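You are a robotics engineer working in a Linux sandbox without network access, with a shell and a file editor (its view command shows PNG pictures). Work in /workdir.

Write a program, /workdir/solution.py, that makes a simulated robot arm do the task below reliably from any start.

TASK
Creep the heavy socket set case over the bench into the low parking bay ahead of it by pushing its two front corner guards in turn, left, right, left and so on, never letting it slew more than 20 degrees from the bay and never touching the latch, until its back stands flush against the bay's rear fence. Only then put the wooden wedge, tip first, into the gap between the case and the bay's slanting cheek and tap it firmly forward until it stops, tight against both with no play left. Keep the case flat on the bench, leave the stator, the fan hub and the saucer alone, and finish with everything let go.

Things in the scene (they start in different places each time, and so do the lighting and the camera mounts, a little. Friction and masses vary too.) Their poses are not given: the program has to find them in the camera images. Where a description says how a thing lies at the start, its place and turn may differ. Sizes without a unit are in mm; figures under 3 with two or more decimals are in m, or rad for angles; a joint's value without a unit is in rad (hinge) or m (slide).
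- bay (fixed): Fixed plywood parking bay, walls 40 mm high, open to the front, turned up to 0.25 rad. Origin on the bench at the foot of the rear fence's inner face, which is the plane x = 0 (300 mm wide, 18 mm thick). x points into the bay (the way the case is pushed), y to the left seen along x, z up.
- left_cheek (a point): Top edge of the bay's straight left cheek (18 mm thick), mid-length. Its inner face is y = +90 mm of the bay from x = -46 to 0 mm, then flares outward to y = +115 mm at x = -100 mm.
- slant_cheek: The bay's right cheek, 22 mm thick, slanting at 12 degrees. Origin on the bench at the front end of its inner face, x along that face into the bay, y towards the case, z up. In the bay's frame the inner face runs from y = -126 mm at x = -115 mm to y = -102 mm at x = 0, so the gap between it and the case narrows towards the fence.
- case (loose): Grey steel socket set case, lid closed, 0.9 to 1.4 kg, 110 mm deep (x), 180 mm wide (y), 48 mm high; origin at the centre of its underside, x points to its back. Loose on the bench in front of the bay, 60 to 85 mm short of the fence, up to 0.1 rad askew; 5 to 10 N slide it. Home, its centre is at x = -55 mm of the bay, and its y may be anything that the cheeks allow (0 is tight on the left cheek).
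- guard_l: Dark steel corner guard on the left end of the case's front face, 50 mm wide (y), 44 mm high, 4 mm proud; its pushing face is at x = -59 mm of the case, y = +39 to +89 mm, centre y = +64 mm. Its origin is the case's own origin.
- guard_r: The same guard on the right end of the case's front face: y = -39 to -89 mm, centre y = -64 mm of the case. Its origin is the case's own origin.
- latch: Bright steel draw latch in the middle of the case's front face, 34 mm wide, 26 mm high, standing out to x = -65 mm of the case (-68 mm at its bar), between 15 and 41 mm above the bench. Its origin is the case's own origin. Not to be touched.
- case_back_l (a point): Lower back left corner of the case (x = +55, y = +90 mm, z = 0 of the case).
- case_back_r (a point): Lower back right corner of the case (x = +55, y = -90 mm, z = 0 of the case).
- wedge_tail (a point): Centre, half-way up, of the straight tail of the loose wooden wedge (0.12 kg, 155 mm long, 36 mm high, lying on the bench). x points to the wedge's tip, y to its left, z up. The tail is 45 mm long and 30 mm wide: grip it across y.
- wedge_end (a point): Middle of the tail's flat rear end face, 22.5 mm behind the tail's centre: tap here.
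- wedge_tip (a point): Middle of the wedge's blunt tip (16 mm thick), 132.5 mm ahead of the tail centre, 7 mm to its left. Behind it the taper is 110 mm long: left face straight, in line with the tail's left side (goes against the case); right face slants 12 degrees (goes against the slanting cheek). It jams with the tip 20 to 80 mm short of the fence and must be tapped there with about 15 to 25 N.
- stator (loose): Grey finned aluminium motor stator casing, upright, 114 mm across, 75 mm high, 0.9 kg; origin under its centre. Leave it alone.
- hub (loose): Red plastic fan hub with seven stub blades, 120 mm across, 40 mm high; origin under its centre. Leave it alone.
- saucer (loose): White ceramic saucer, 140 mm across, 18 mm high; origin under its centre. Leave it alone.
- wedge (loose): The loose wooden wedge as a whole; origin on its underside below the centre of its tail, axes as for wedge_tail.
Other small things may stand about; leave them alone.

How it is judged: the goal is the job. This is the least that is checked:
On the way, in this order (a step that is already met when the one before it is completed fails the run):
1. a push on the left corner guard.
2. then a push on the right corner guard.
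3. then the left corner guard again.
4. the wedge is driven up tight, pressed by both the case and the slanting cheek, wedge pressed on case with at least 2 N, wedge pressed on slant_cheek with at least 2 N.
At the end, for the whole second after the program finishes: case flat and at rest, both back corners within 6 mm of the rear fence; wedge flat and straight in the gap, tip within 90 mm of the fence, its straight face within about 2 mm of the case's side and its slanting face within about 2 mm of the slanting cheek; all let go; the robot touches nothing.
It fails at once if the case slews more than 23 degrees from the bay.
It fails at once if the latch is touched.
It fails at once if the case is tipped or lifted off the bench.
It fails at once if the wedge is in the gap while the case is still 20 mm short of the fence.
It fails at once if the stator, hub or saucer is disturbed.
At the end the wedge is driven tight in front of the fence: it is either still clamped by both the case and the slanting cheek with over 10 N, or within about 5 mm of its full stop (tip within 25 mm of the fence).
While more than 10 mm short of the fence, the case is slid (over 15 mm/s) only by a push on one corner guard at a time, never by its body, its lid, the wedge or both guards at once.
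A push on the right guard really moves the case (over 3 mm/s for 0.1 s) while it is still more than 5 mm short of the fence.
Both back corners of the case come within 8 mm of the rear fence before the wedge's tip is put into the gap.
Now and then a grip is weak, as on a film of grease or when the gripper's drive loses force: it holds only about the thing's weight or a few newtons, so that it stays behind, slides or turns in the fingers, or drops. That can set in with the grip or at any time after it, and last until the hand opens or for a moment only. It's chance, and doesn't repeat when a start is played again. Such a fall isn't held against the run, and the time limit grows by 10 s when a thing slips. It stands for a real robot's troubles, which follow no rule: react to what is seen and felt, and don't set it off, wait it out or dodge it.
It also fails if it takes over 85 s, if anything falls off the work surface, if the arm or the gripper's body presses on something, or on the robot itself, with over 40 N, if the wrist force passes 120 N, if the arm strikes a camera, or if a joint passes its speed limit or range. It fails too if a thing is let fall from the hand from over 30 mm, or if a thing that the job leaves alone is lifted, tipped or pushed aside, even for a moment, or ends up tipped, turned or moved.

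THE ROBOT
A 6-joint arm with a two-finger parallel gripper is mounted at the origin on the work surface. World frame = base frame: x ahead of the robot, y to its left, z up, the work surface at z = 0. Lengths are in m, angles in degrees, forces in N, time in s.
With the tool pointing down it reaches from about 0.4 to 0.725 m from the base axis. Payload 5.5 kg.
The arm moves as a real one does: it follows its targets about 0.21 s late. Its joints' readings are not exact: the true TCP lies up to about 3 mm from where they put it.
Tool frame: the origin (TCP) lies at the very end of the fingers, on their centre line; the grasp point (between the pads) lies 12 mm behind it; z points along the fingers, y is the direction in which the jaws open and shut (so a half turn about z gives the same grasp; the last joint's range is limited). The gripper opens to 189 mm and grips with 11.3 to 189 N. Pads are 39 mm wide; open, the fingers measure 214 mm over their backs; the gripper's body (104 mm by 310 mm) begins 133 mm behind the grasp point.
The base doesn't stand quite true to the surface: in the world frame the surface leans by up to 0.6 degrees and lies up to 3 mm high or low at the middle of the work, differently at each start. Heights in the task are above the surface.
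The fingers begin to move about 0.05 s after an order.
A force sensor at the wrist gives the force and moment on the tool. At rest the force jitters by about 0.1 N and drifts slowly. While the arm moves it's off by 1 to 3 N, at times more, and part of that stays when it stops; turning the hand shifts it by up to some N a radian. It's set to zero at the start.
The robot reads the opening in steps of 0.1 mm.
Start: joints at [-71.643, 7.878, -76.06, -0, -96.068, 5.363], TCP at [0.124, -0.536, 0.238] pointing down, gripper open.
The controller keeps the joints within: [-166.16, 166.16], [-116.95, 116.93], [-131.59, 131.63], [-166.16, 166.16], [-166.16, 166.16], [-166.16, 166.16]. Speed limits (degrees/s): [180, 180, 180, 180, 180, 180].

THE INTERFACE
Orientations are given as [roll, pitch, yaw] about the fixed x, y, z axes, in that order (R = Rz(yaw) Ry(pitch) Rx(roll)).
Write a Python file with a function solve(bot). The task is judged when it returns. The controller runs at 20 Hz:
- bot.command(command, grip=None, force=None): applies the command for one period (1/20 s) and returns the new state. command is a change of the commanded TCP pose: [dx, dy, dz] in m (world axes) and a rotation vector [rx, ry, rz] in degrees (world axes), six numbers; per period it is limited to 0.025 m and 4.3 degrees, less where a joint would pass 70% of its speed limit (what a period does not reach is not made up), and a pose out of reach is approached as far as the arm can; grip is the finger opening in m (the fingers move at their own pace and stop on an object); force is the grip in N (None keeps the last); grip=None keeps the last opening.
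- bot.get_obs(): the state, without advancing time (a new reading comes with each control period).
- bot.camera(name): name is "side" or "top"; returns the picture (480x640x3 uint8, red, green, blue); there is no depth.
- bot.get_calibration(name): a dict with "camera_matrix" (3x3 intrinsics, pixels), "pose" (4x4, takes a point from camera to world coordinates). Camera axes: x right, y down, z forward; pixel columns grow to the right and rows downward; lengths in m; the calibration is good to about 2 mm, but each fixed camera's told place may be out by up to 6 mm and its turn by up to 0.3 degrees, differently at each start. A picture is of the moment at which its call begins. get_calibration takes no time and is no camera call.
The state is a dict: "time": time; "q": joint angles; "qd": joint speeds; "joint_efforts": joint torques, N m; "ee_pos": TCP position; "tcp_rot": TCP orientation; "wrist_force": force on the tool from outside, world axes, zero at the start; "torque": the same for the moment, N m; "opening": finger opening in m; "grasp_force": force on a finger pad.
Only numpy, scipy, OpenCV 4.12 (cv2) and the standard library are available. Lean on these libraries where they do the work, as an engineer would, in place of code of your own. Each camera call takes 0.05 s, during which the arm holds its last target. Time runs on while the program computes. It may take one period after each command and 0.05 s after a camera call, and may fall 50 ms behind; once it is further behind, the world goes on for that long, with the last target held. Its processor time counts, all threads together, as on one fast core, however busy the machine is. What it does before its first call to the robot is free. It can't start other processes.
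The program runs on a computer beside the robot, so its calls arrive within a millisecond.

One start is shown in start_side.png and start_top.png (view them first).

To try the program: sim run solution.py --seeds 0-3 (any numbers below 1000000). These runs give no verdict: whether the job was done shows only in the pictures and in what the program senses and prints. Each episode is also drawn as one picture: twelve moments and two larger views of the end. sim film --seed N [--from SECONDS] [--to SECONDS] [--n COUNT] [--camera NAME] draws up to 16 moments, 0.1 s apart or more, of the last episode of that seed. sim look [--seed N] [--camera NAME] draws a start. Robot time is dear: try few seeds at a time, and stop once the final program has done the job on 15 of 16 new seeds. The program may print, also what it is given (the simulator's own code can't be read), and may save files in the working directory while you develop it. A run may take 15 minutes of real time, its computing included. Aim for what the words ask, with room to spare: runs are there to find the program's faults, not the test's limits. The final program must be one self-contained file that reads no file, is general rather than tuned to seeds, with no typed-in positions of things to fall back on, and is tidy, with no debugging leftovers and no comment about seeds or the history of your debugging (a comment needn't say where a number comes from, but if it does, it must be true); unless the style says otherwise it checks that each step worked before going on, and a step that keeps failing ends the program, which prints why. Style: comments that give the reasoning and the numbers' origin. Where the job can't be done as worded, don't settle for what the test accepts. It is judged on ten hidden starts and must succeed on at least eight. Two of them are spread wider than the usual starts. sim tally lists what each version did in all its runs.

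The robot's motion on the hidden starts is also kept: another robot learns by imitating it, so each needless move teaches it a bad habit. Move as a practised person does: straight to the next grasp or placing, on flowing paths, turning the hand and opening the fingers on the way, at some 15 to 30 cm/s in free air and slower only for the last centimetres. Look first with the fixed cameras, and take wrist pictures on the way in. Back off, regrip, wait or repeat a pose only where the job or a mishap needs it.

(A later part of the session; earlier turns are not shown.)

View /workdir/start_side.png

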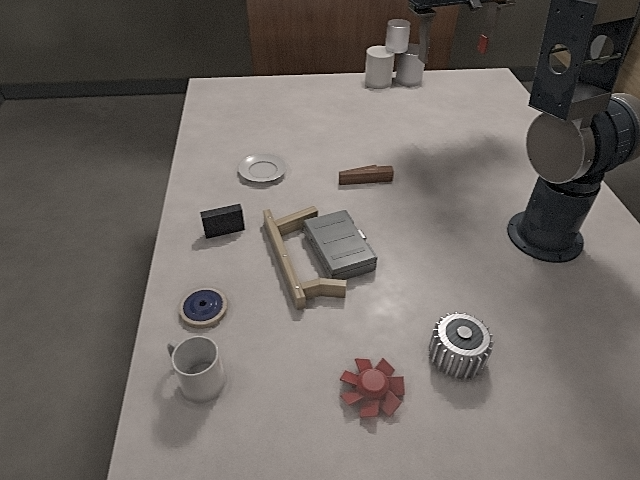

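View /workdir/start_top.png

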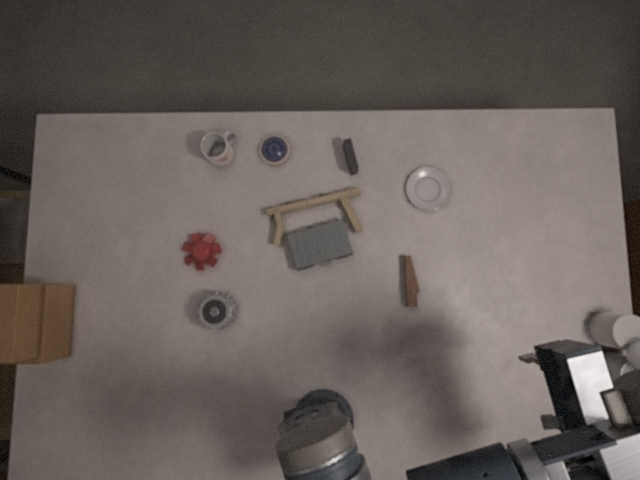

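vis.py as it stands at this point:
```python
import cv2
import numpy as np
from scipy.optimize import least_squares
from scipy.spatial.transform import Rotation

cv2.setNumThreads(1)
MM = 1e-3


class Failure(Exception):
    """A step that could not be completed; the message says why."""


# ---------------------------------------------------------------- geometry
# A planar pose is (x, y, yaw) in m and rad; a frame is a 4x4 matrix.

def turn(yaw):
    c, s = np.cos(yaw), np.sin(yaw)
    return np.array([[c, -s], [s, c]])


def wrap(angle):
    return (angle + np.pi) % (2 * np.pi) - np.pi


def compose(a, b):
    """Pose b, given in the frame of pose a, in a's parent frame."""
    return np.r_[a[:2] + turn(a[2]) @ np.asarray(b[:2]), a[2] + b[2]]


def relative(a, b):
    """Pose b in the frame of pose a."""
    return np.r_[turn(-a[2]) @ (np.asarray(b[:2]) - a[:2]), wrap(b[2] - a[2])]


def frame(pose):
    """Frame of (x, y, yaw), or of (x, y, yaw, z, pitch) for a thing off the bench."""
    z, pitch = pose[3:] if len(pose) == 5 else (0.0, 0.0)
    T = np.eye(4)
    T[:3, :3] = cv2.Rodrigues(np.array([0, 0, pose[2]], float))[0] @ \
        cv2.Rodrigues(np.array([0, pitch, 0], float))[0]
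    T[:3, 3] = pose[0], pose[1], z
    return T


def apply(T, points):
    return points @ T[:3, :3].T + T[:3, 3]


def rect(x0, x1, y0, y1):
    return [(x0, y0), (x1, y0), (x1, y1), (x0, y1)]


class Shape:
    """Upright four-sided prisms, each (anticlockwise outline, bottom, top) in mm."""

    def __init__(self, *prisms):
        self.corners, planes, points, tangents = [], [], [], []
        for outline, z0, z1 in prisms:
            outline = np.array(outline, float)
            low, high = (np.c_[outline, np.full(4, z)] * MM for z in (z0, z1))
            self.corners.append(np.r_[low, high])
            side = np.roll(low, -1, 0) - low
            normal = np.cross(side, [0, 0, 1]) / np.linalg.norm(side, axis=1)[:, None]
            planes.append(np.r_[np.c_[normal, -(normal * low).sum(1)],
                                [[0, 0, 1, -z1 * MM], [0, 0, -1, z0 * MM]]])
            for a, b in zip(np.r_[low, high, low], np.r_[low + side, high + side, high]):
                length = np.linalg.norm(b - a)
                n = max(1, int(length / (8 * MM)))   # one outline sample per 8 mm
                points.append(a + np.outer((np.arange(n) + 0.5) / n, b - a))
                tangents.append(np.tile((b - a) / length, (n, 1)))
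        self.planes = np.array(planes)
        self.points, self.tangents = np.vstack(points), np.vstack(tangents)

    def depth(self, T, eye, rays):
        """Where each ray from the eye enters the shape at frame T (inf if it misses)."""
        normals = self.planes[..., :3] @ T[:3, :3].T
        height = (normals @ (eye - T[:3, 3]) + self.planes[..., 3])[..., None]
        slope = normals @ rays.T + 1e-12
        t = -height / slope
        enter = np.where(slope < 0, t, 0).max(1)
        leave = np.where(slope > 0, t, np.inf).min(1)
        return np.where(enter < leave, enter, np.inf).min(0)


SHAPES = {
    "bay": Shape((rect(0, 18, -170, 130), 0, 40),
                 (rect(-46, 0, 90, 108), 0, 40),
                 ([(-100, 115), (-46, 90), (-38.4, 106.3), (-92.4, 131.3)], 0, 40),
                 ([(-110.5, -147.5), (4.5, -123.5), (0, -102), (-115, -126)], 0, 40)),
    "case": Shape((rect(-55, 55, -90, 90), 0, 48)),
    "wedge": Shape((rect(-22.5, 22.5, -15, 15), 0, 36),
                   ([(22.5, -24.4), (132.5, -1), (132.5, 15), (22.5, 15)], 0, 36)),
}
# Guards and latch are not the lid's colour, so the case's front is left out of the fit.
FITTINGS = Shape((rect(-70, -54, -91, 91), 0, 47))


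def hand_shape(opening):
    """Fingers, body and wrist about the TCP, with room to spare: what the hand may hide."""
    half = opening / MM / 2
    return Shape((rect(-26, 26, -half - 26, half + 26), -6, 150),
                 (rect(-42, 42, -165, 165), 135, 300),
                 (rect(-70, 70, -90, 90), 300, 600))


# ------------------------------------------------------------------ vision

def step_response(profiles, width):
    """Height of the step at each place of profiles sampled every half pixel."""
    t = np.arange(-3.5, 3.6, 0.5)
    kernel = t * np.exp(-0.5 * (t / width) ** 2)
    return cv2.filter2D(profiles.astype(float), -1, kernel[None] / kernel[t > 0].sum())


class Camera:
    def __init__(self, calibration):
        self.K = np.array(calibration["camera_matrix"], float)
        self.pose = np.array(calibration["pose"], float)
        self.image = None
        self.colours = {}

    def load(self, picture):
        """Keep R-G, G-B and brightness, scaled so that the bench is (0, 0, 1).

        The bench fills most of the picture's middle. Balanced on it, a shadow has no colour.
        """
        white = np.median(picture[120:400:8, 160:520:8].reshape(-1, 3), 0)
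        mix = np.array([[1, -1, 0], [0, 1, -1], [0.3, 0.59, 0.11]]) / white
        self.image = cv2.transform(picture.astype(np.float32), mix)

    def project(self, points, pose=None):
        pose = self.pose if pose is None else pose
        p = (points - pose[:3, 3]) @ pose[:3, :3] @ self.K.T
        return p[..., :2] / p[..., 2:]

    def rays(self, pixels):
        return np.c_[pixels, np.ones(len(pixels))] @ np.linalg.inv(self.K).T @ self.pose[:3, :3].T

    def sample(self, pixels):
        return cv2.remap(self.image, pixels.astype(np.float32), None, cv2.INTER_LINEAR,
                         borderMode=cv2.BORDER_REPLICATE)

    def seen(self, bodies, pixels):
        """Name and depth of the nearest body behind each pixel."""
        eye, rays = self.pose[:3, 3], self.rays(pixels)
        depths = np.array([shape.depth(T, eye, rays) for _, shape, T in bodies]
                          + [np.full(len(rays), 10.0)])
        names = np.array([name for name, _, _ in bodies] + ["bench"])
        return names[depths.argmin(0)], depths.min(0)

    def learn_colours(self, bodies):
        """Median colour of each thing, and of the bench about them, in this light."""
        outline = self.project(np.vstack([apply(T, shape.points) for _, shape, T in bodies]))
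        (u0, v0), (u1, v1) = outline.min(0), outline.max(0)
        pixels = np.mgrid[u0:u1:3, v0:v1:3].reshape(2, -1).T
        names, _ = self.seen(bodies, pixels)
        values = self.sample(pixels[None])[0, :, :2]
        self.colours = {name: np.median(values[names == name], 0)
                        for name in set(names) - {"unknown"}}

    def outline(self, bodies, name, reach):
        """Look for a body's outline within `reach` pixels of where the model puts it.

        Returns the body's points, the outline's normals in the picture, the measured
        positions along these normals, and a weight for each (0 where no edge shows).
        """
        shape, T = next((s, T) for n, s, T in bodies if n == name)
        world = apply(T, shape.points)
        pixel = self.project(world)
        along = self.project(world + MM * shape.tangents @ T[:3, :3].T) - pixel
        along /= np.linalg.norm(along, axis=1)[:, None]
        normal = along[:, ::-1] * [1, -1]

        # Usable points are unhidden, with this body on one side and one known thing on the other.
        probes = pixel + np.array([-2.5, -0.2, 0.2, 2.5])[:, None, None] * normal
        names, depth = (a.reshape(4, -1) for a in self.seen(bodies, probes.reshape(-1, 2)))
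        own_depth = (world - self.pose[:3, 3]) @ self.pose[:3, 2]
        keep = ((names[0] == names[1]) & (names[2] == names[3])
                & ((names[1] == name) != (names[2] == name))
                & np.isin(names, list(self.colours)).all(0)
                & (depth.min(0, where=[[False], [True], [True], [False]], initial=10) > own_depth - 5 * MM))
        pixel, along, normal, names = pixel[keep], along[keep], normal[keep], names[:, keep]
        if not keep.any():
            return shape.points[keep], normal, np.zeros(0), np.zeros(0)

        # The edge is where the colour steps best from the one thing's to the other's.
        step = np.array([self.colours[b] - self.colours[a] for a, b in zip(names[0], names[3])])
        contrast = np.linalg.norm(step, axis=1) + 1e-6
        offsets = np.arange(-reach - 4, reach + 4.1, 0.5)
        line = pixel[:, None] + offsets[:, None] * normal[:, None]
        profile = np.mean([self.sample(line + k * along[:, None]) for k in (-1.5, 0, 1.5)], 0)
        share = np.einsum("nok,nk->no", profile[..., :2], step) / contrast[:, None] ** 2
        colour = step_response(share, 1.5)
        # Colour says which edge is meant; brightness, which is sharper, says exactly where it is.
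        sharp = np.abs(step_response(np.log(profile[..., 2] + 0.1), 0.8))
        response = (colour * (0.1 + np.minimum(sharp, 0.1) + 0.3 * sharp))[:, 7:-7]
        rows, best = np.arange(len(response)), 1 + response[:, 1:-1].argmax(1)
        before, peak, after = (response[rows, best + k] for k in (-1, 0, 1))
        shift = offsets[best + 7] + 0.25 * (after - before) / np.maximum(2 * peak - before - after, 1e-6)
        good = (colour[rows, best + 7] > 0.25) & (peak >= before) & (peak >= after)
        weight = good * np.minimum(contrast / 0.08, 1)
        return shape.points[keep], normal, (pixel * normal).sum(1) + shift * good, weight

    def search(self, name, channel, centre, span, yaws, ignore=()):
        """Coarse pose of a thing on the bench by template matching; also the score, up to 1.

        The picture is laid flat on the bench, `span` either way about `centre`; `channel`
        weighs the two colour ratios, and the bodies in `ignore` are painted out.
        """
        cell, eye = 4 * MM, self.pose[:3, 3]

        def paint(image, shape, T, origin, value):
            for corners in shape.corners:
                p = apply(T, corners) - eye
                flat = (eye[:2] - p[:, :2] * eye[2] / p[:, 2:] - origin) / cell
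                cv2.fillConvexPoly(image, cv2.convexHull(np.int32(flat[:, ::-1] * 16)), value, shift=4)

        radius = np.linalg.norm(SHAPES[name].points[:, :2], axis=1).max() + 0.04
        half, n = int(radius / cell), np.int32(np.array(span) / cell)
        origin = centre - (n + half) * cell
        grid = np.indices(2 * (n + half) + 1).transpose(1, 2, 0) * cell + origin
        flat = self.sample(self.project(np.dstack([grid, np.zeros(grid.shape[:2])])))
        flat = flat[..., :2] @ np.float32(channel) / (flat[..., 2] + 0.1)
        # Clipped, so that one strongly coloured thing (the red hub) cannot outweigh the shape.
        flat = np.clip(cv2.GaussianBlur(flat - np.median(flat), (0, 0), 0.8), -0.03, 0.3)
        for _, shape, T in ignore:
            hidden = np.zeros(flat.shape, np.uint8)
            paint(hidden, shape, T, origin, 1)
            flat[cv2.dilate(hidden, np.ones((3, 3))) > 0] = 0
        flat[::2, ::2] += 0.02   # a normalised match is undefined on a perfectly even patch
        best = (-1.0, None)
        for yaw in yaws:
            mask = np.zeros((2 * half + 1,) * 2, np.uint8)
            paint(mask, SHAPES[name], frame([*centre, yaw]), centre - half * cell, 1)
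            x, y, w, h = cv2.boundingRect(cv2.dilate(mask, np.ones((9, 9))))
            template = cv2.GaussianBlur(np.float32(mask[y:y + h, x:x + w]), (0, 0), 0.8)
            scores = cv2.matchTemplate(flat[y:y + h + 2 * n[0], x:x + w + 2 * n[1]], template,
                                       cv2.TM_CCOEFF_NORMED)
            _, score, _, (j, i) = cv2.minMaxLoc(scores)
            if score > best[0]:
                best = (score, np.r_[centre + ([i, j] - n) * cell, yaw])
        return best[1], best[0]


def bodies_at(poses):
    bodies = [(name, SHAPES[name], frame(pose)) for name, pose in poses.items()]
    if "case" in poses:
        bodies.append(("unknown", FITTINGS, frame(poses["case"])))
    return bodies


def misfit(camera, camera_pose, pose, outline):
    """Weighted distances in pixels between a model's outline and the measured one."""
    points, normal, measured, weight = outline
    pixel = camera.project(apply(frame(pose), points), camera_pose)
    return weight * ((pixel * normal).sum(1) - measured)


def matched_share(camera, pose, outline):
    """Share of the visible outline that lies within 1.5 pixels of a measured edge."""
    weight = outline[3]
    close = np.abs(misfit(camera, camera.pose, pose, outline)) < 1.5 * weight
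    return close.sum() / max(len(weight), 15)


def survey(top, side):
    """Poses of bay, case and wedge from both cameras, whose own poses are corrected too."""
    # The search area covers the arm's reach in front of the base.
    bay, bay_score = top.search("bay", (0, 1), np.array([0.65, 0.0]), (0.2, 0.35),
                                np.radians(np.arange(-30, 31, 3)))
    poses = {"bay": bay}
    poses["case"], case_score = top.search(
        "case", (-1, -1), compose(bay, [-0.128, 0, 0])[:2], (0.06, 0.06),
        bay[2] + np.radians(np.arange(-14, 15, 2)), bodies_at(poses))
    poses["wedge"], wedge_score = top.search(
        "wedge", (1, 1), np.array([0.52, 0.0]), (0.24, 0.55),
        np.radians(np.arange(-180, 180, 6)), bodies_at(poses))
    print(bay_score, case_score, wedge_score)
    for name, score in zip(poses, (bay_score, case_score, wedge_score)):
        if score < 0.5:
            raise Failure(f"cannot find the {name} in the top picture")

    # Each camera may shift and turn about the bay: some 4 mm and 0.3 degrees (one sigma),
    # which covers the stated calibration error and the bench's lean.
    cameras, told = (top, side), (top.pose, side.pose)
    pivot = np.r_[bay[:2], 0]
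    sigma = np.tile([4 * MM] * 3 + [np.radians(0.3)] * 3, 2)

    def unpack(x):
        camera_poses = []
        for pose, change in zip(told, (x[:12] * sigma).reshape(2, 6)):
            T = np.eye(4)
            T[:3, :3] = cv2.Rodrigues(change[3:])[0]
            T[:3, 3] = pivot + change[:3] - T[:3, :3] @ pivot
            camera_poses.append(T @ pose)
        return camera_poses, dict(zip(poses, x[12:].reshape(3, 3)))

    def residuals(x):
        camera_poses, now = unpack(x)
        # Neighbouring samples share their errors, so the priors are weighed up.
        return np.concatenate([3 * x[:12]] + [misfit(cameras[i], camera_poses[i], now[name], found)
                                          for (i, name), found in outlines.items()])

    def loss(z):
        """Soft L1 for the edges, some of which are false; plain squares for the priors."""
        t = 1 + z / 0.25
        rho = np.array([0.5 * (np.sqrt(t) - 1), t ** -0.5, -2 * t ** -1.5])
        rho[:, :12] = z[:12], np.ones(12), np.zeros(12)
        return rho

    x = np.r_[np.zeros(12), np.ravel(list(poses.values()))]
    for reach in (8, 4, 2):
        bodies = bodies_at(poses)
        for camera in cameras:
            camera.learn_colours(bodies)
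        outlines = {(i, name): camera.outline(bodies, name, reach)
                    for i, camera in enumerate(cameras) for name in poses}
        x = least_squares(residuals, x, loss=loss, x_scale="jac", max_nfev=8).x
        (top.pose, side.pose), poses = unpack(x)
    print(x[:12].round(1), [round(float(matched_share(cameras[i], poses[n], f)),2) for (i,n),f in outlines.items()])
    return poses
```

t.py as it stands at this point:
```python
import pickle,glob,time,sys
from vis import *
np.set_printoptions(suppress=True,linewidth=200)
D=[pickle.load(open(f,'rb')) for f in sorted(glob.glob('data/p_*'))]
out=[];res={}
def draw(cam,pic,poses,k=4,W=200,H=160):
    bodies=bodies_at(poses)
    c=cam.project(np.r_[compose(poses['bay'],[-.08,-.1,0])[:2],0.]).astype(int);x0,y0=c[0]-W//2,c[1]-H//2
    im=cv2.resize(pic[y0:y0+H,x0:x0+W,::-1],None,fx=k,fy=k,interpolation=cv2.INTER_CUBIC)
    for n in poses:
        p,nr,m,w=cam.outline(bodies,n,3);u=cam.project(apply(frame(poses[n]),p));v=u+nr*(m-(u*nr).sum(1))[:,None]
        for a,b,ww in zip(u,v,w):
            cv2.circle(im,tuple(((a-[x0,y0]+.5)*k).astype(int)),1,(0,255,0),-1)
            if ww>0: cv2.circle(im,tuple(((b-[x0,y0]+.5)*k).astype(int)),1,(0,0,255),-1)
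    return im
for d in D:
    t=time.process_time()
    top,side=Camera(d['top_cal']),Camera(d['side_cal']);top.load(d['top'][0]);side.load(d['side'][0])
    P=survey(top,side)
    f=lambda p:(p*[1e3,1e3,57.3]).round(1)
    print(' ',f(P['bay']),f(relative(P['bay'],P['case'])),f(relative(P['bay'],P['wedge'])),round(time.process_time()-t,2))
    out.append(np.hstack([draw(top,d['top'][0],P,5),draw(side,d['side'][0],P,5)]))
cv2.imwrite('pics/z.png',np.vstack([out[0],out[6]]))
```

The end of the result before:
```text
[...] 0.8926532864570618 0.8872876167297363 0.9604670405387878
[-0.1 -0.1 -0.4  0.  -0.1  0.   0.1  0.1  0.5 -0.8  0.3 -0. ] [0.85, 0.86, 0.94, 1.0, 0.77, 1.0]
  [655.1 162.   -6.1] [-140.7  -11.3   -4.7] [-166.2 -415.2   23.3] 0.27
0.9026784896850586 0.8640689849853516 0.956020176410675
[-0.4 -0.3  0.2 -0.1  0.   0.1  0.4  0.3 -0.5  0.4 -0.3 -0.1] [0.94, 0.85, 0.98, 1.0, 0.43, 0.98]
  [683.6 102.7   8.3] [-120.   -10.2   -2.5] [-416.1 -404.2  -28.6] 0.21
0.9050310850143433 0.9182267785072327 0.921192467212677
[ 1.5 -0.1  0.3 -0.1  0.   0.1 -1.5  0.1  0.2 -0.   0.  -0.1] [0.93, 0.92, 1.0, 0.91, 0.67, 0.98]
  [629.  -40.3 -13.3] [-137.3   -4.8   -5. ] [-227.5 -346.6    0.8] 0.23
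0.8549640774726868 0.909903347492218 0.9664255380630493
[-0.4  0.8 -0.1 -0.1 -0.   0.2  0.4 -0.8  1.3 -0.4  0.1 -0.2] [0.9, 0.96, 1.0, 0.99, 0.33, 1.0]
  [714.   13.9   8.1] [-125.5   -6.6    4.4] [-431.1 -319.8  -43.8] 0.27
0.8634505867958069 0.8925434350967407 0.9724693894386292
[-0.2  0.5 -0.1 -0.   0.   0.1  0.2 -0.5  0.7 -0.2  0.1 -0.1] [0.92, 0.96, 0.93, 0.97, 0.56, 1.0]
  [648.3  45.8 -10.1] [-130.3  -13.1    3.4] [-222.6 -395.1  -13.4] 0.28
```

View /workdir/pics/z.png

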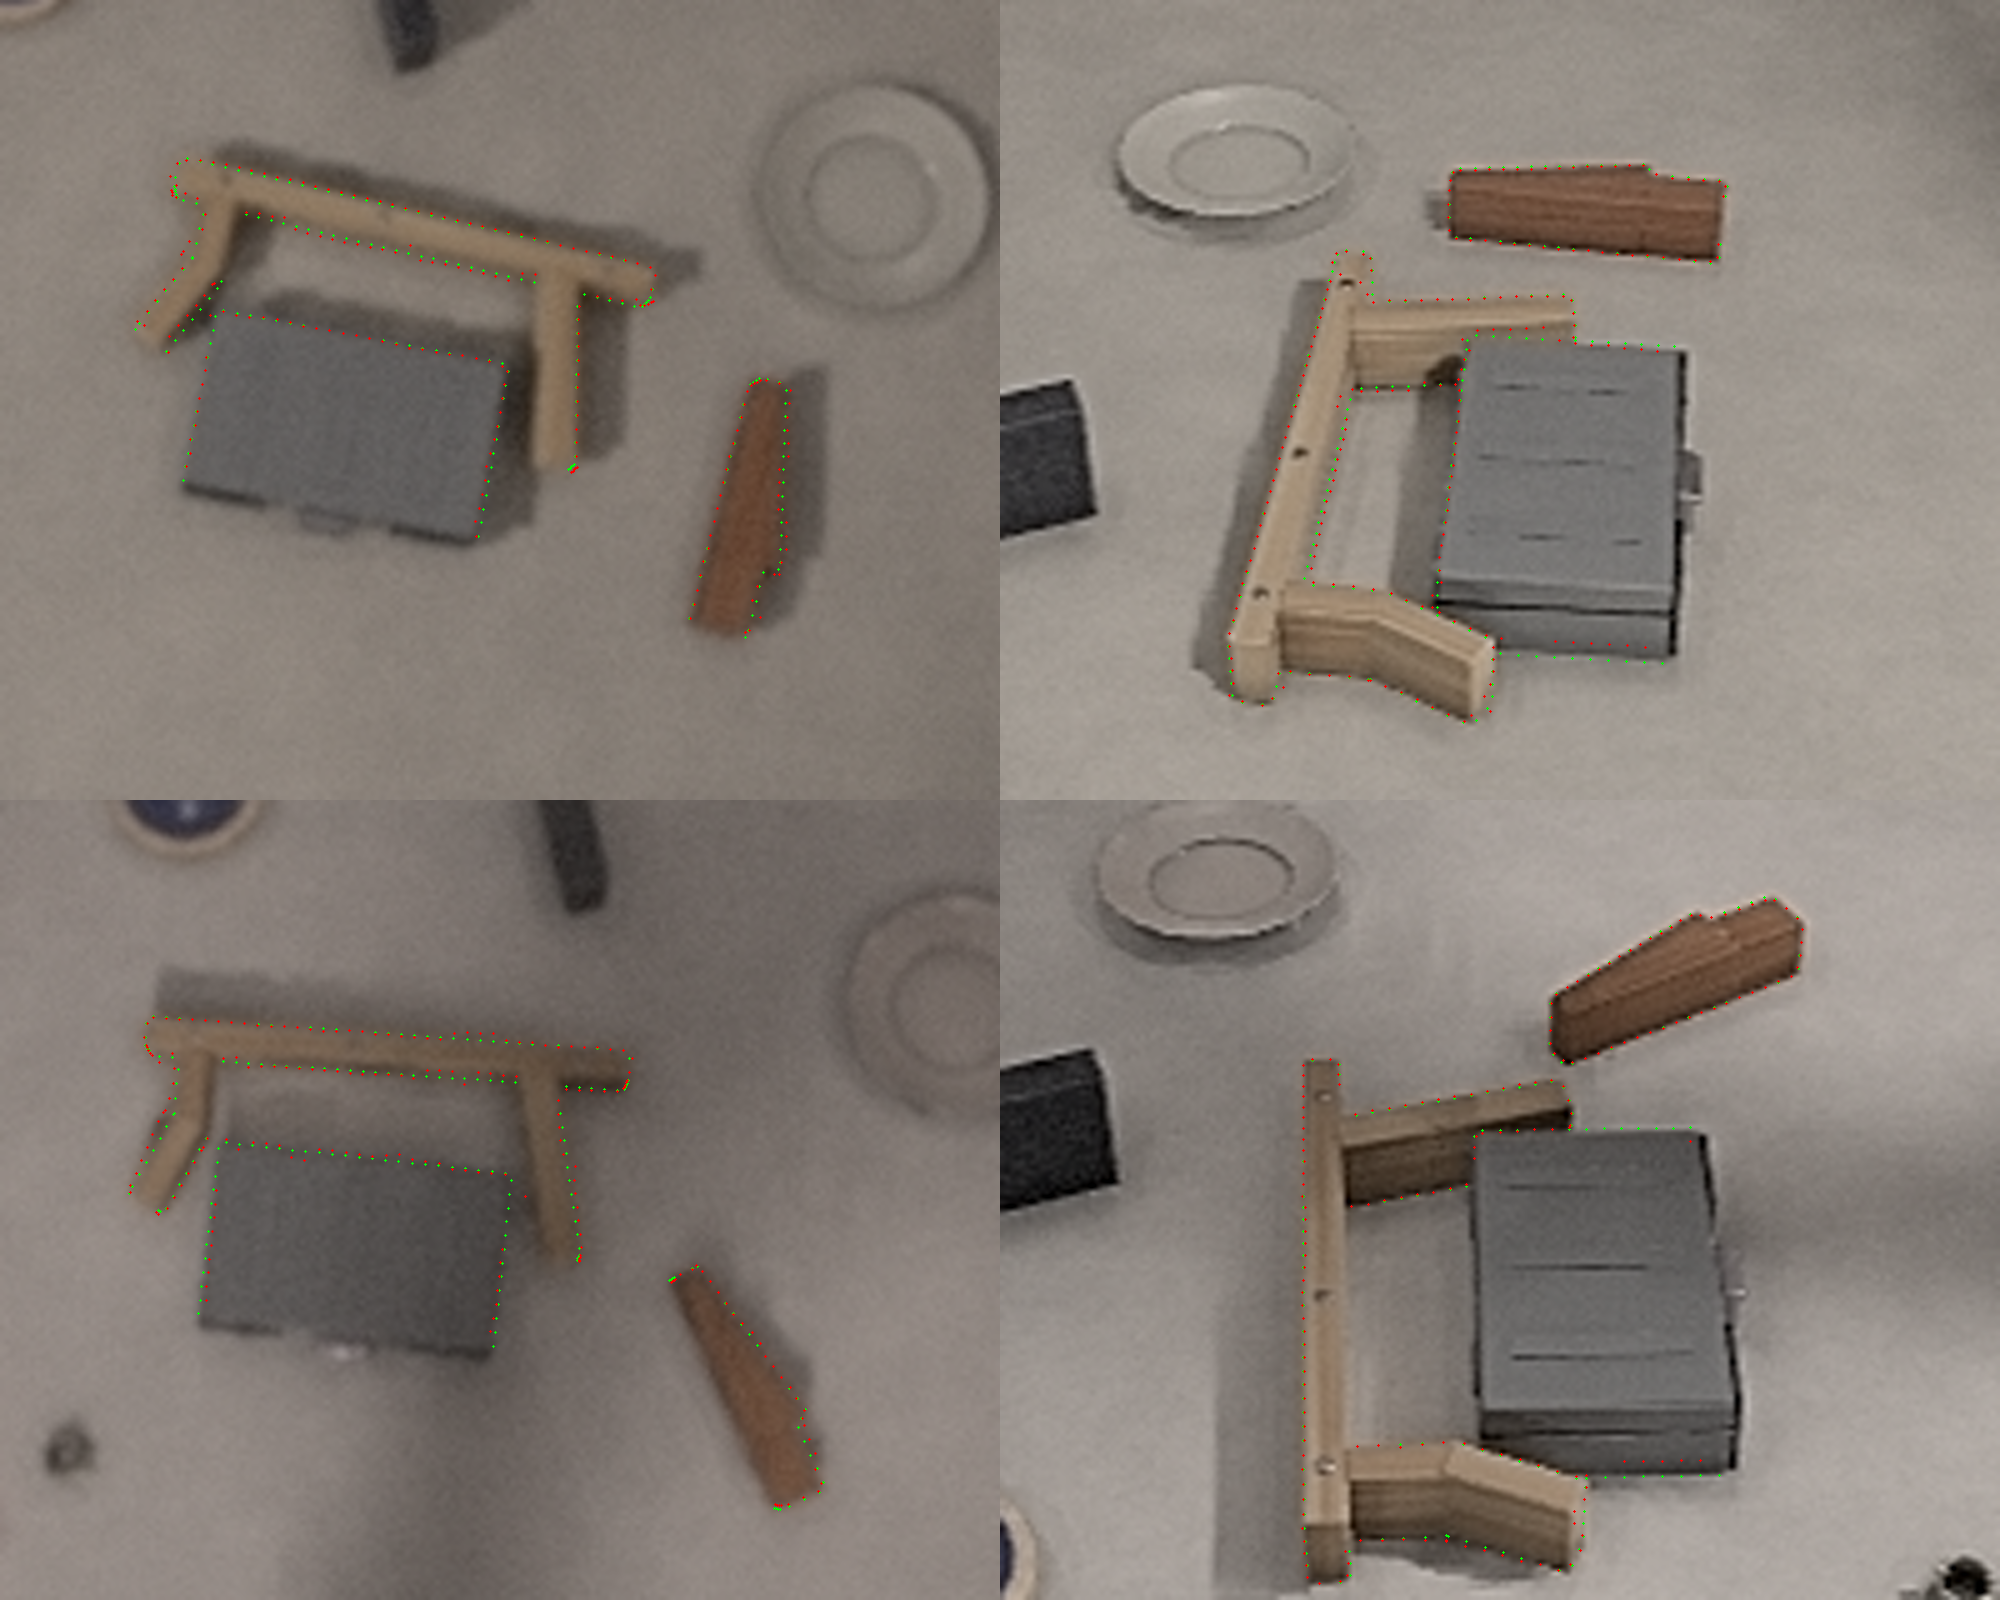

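```bash
cd /workdir; cat > t2.py <<'E'
import pickle,glob,time,sys
from vis import *
D=[pickle.load(open(f,'rb')) for f in sorted(glob.glob('data/p_*'))]
out=[]
for d in D:
    top,side=Camera(d['top_cal']),Camera(d['side_cal']);top.load(d['top'][0]);side.load(d['side'][0])
    P=survey(top,side)
    c=side.project(np.r_[P['case'][:2],0.02]).astype(int);x0,y0=c-50
    im=side.image[y0:y0+100,x0:x0+100]
    ch=np.clip(160+(im[...,0]+im[...,1])*900,0,255).astype(np.uint8)
    out.append(cv2.resize(np.hstack([d['side'][0][y0:y0+100,x0:x0+100,::-1],np.dstack([ch]*3)]),None,fx=3.3,fy=3.3,interpolation=cv2.INTER_CUBIC))
cv2.imwrite('pics/z.png',np.vstack([np.hstack(out[i:i+3]) for i in (0,3,6,9)]))
E
python3 t2.py >/dev/null
```

View /workdir/pics/z.png

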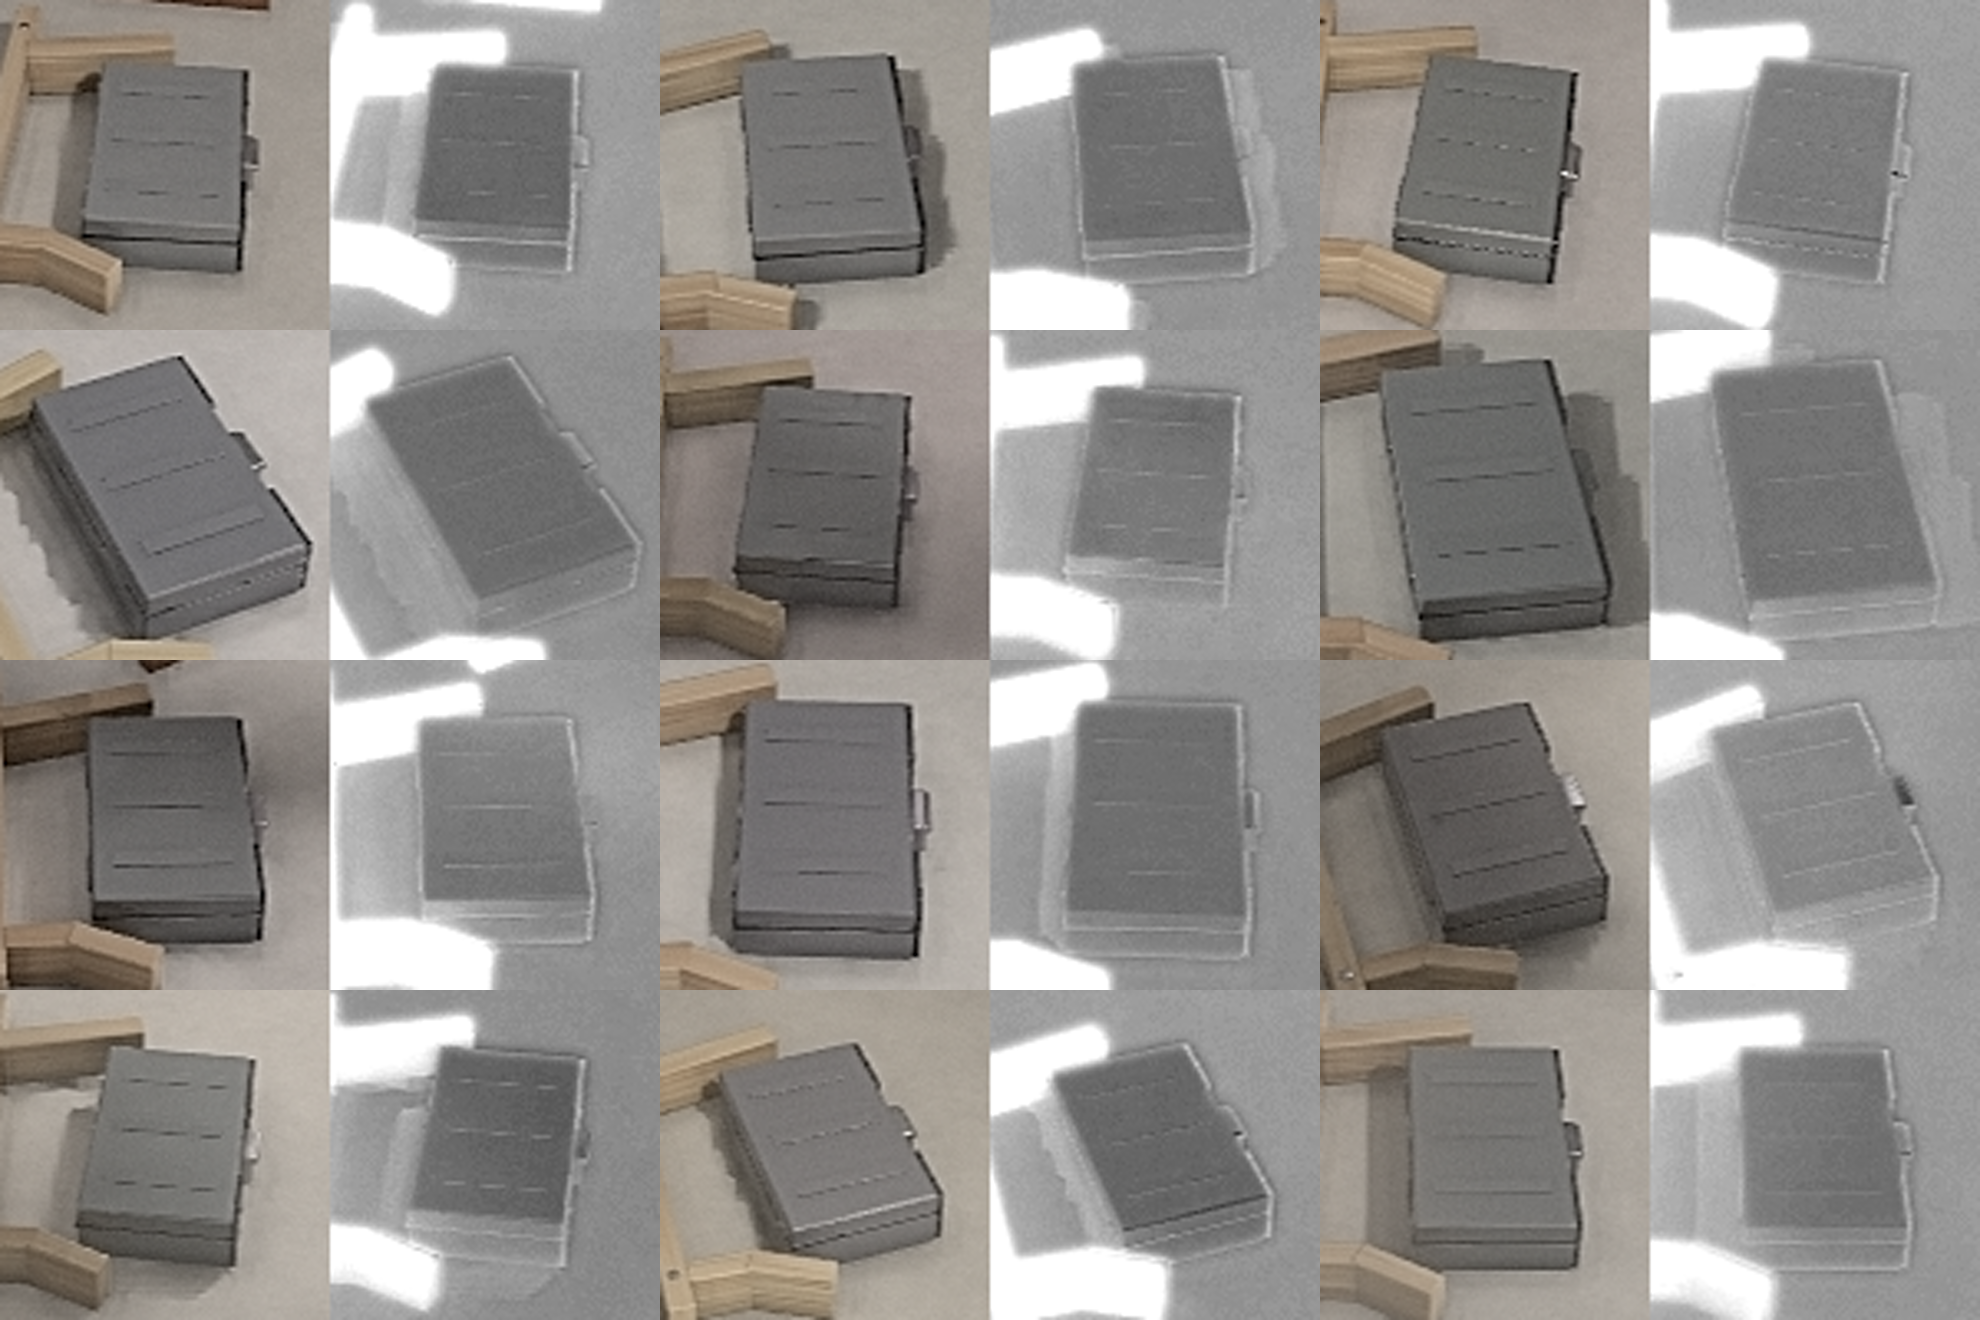

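```bash
cd /workdir; python3 - <<'E'
s=open('vis.py').read()
s=s.replace('"case": Shape((rect(-55, 55, -90, 90), 0, 48)),','"case": Shape((rect(-55, 55, -90, 90), 47.9, 48)),')
a=s.index('# Guards and latch are not');b=s.index('def hand_shape')
s=s[:a]+'''# Only the lid has a colour of its own: the case's steel flanks mirror the bench.
FLANKS = Shape((rect(-55, 55, -90, 90), 0, 47.9))


'''+s[b:]
s=s.replace('("unknown", FITTINGS,','("bench", FLANKS,')
s=s.replace('''        self.image = cv2.transform(picture.astype(np.float32), mix)
''','''        self.image = cv2.transform(picture.astype(np.float32), mix)
        self.image[..., :2] = cv2.GaussianBlur(self.image, (0, 0), 0.8)[..., :2]
''')
s=s.replace('''def survey(''','''def track(camera, name, guess, others, sigma, reaches=(7, 3, 2)):
    """Refine one thing's pose from one camera; `sigma` says how far the guess is trusted.

    Returns the pose and the share of its visible outline that was really found.
    """
    guess, sigma, change = np.array(guess, float), np.array(sigma), np.zeros(len(guess))
    for reach in reaches:
        found = camera.outline(bodies_at({name: guess + change * sigma}) + others, name, reach)
        change = least_squares(
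            lambda x: np.r_[x, misfit(camera, camera.pose, guess + x * sigma, found)],
            change, loss="soft_l1", f_scale=0.5, max_nfev=6).x
    pose = guess + change * sigma
    return pose, matched_share(camera, pose, found)


def survey(''')
s=s.replace("    print(bay_score, case_score, wedge_score)\n","")
open('vis.py','w').write(s)
s=open('t.py').read()
s=s.replace("    out.append(np.hs","""    for cam in (top,side,side,side):
        t=time.process_time()
        p,sh=track(cam,'case',P['case']+np.random.uniform(-1,1,3)*[.007,.007,.06],bodies_at({'bay':P['bay']}),[.01,.01,.1]);print('     ',f(relative(P['case'],p)),round(sh,2),round(time.process_time()-t,3),end='')
    print()
    out.append(np.hs""").replace('out[0],out[6]','out[8],out[3]')
open('t.py','w').write(s)
E
OMP_NUM_THREADS=1 OPENBLAS_NUM_THREADS=1 python3 t.py
```

View /workdir/pics/z.png

```text
[-0.8  0.  -0.3 -0.  -0.   0.1  0.8 -0.   0.5 -0.3  0.1 -0.1] [0.9, 0.94, 0.98, 0.96, 0.92, 0.98]
  [646.6 -76.4 -13.9] [-120.    -6.5    2.7] [-165.2 -256.    -2. ] 0.29
      [-0.4  0.1 -0.2] 0.95 0.015      [ 0.2 -0.2  0.1] 0.9 0.015      [ 0.2 -0.2  0. ] 0.9 0.014      [ 0.2 -0.2  0. ] 0.9 0.014
[-0.2  0.2 -0.2 -0.   0.1 -0.1  0.2 -0.2  0.5 -0.   0.2  0.1] [0.97, 0.89, 0.98, 0.96, 0.97, 1.0]
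  [704.6  55.5   2.1] [-139.8   -9.3   -3.6] [-209.2 -338.8   17.5] 0.25
      [-1.2 -1.1 -0.9] 0.91 0.012      [0.7 1.2 0. ] 0.97 0.01      [ 0.7  1.2 -0. ] 0.97 0.01      [0.7 1.2 0. ] 0.97 0.01
[ 0.1  0.5 -0.2  0.   0.   0.1 -0.1 -0.5  1.3 -0.7  0.2 -0.1] [0.95, 0.94, 0.96, 0.89, 0.82, 0.98]
  [603.5   9.4 -12. ] [-124.9   -8.1   -4.5] [ -64.9 -387.4   -1.1] 0.21
      [-0.7 -0.9 -0.2] 0.96 0.01      [ 0.4  1.1 -0.2] 0.83 0.01      [ 0.4  1.2 -0.2] 0.83 0.011      [ 0.4  1.2 -0.2] 0.83 0.01
[ 0.4 -1.   0.  -0.   0.   0.1 -0.4  1.  -0.2  0.  -0.2 -0.1] [0.95, 0.82, 0.98, 0.98, 0.92, 1.0]
  [581.8 230.5  12.7] [-131.2   -9.9   -0.9] [-364.9 -450.4    1. ] 0.25
      [-1.2 -0.5 -0. ] 0.91 0.012      [0.5 0.5 0. ] 0.96 0.01      [0.5 0.5 0. ] 0.96 0.009      [0.5 0.5 0.1] 0.96 0.01
[ 0.5  0.2  0.1 -0.   0.1  0.3 -0.5 -0.2  0.4  0.   0.  -0.3] [0.92, 0.97, 1.0, 0.95, 0.97, 1.0]
  [651.2 -20.3 -11.9] [-126.   -10.3   -4.2] [-119.7 -285.6    8.5] 0.28
      [-0.3 -0.4  0. ] 0.97 0.011      [ 0.3  0.4 -0.1] 0.97 0.011      [ 0.2  0.3 -0.1] 0.98 0.013      [ 0.2  0.4 -0.1] 0.98 0.011
[ 0.1 -0.1 -0.3 -0.   0.1  0.2 -0.1  0.1  0.5 -0.5  0.1 -0.2] [0.8, 0.94, 0.96, 0.97, 1.0, 1.0]
  [597.8 205.7  -7.9] [-132.3   -7.4    4. ] [ -77.6 -532.2    1.4] 0.24
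      [-0.3 -1.3  0.1] 0.96 0.01      [ 0.2  0.6 -0.1] 1.0 0.009      [ 0.2  0.5 -0.1] 1.0 0.01      [ 0.2  0.6 -0.2] 1.0 0.009
[ 0.1  0.3 -0.   0.  -0.  -0.3 -0.1 -0.3  0.2  0.   0.1  0.3] [0.95, 0.89, 0.97, 0.98, 0.89, 1.0]
  [652.1  41.3  -3.5] [-115.8   -9.5   -2.1] [-228.9 -282.5   28.3] 0.2
      [ 1.  -0.9  0.1] 0.8 0.01      [-0.3  0.2  0. ] 0.88 0.009      [-0.3  0.2  0.1] 0.89 0.009      [-0.3  0.2  0. ] 0.88 0.009
[-0.  -0.2 -0.3  0.  -0.1  0.   0.   0.2  0.6 -0.7  0.3 -0. ] [0.83, 0.85, 0.94, 0.99, 0.9, 1.0]
  [655.1 161.8  -6.1] [-139.6  -10.7   -5.2] [-166.1 -415.3   23.3] 0.2
      [-0.4 -0.5  0.1] 0.87 0.01      [ 0.1  0.3 -0.1] 0.9 0.01      [ 0.2  0.4 -0.2] 0.9 0.009      [ 0.2  0.3 -0.2] 0.9 0.009
[-0.4 -0.3  0.2 -0.1  0.   0.1  0.4  0.3 -0.5  0.4 -0.2 -0.1] [0.93, 0.82, 0.96, 1.0, 0.81, 0.98]
  [683.6 102.6   8.3] [-118.1  -11.1   -1.7] [-416.2 -404.4  -28.6] 0.21
      [ 0.4 -0.2 -0.4] 0.83 0.011      [-1.2 -0.2  0.4] 0.74 0.011      [-1.3 -0.1  0.3] 0.72 0.01      [-1.2 -0.1  0.3] 0.78 0.01
[ 1.5 -0.2  0.4 -0.1  0.1  0.1 -1.5  0.2  0.2 -0.1  0.  -0.1] [0.93, 0.91, 1.0, 0.93, 0.96, 0.98]
  [629.  -40.5 -13.4] [-136.4   -5.4   -4.8] [-227.5 -346.8    0.8] 0.2
      [-0.8  0.1 -0.5] 0.87 0.01      [0.3 0.  0. ] 0.97 0.012      [0.3 0.1 0. ] 0.96 0.012      [0.3 0.1 0. ] 0.96 0.011
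[-0.4  0.9  0.1 -0.1 -0.   0.2  0.4 -0.9  1.4 -0.2  0.1 -0.2] [0.86, 0.96, 0.98, 0.99, 0.98, 1.0]
  [713.9  13.7   8.1] [-122.1   -5.7    4.8] [-431.4 -319.2  -43.9] 0.2
      [-0.3 -0.7 -0.3] 0.96 0.01      [0.3 0.8 0.4] 0.95 0.01      [0.3 0.8 0.3] 0.96 0.01      [0.3 0.8 0.3] 0.95 0.01
[-0.2  0.5 -0.  -0.   0.   0.1  0.2 -0.5  0.8 -0.2  0.1 -0.1] [0.89, 0.92, 0.93, 0.97, 0.93, 1.0]
  [648.3  45.7 -10.1] [-128.3  -12.7    3.4] [-222.6 -395.1  -13.4] 0.24
      [-0.4 -0.5 -0.4] 0.9 0.012      [0.3 0.5 0.3] 0.99 0.01      [0.5 0.6 0.4] 0.99 0.01      [0.3 0.5 0.4] 0.99 0.009
```

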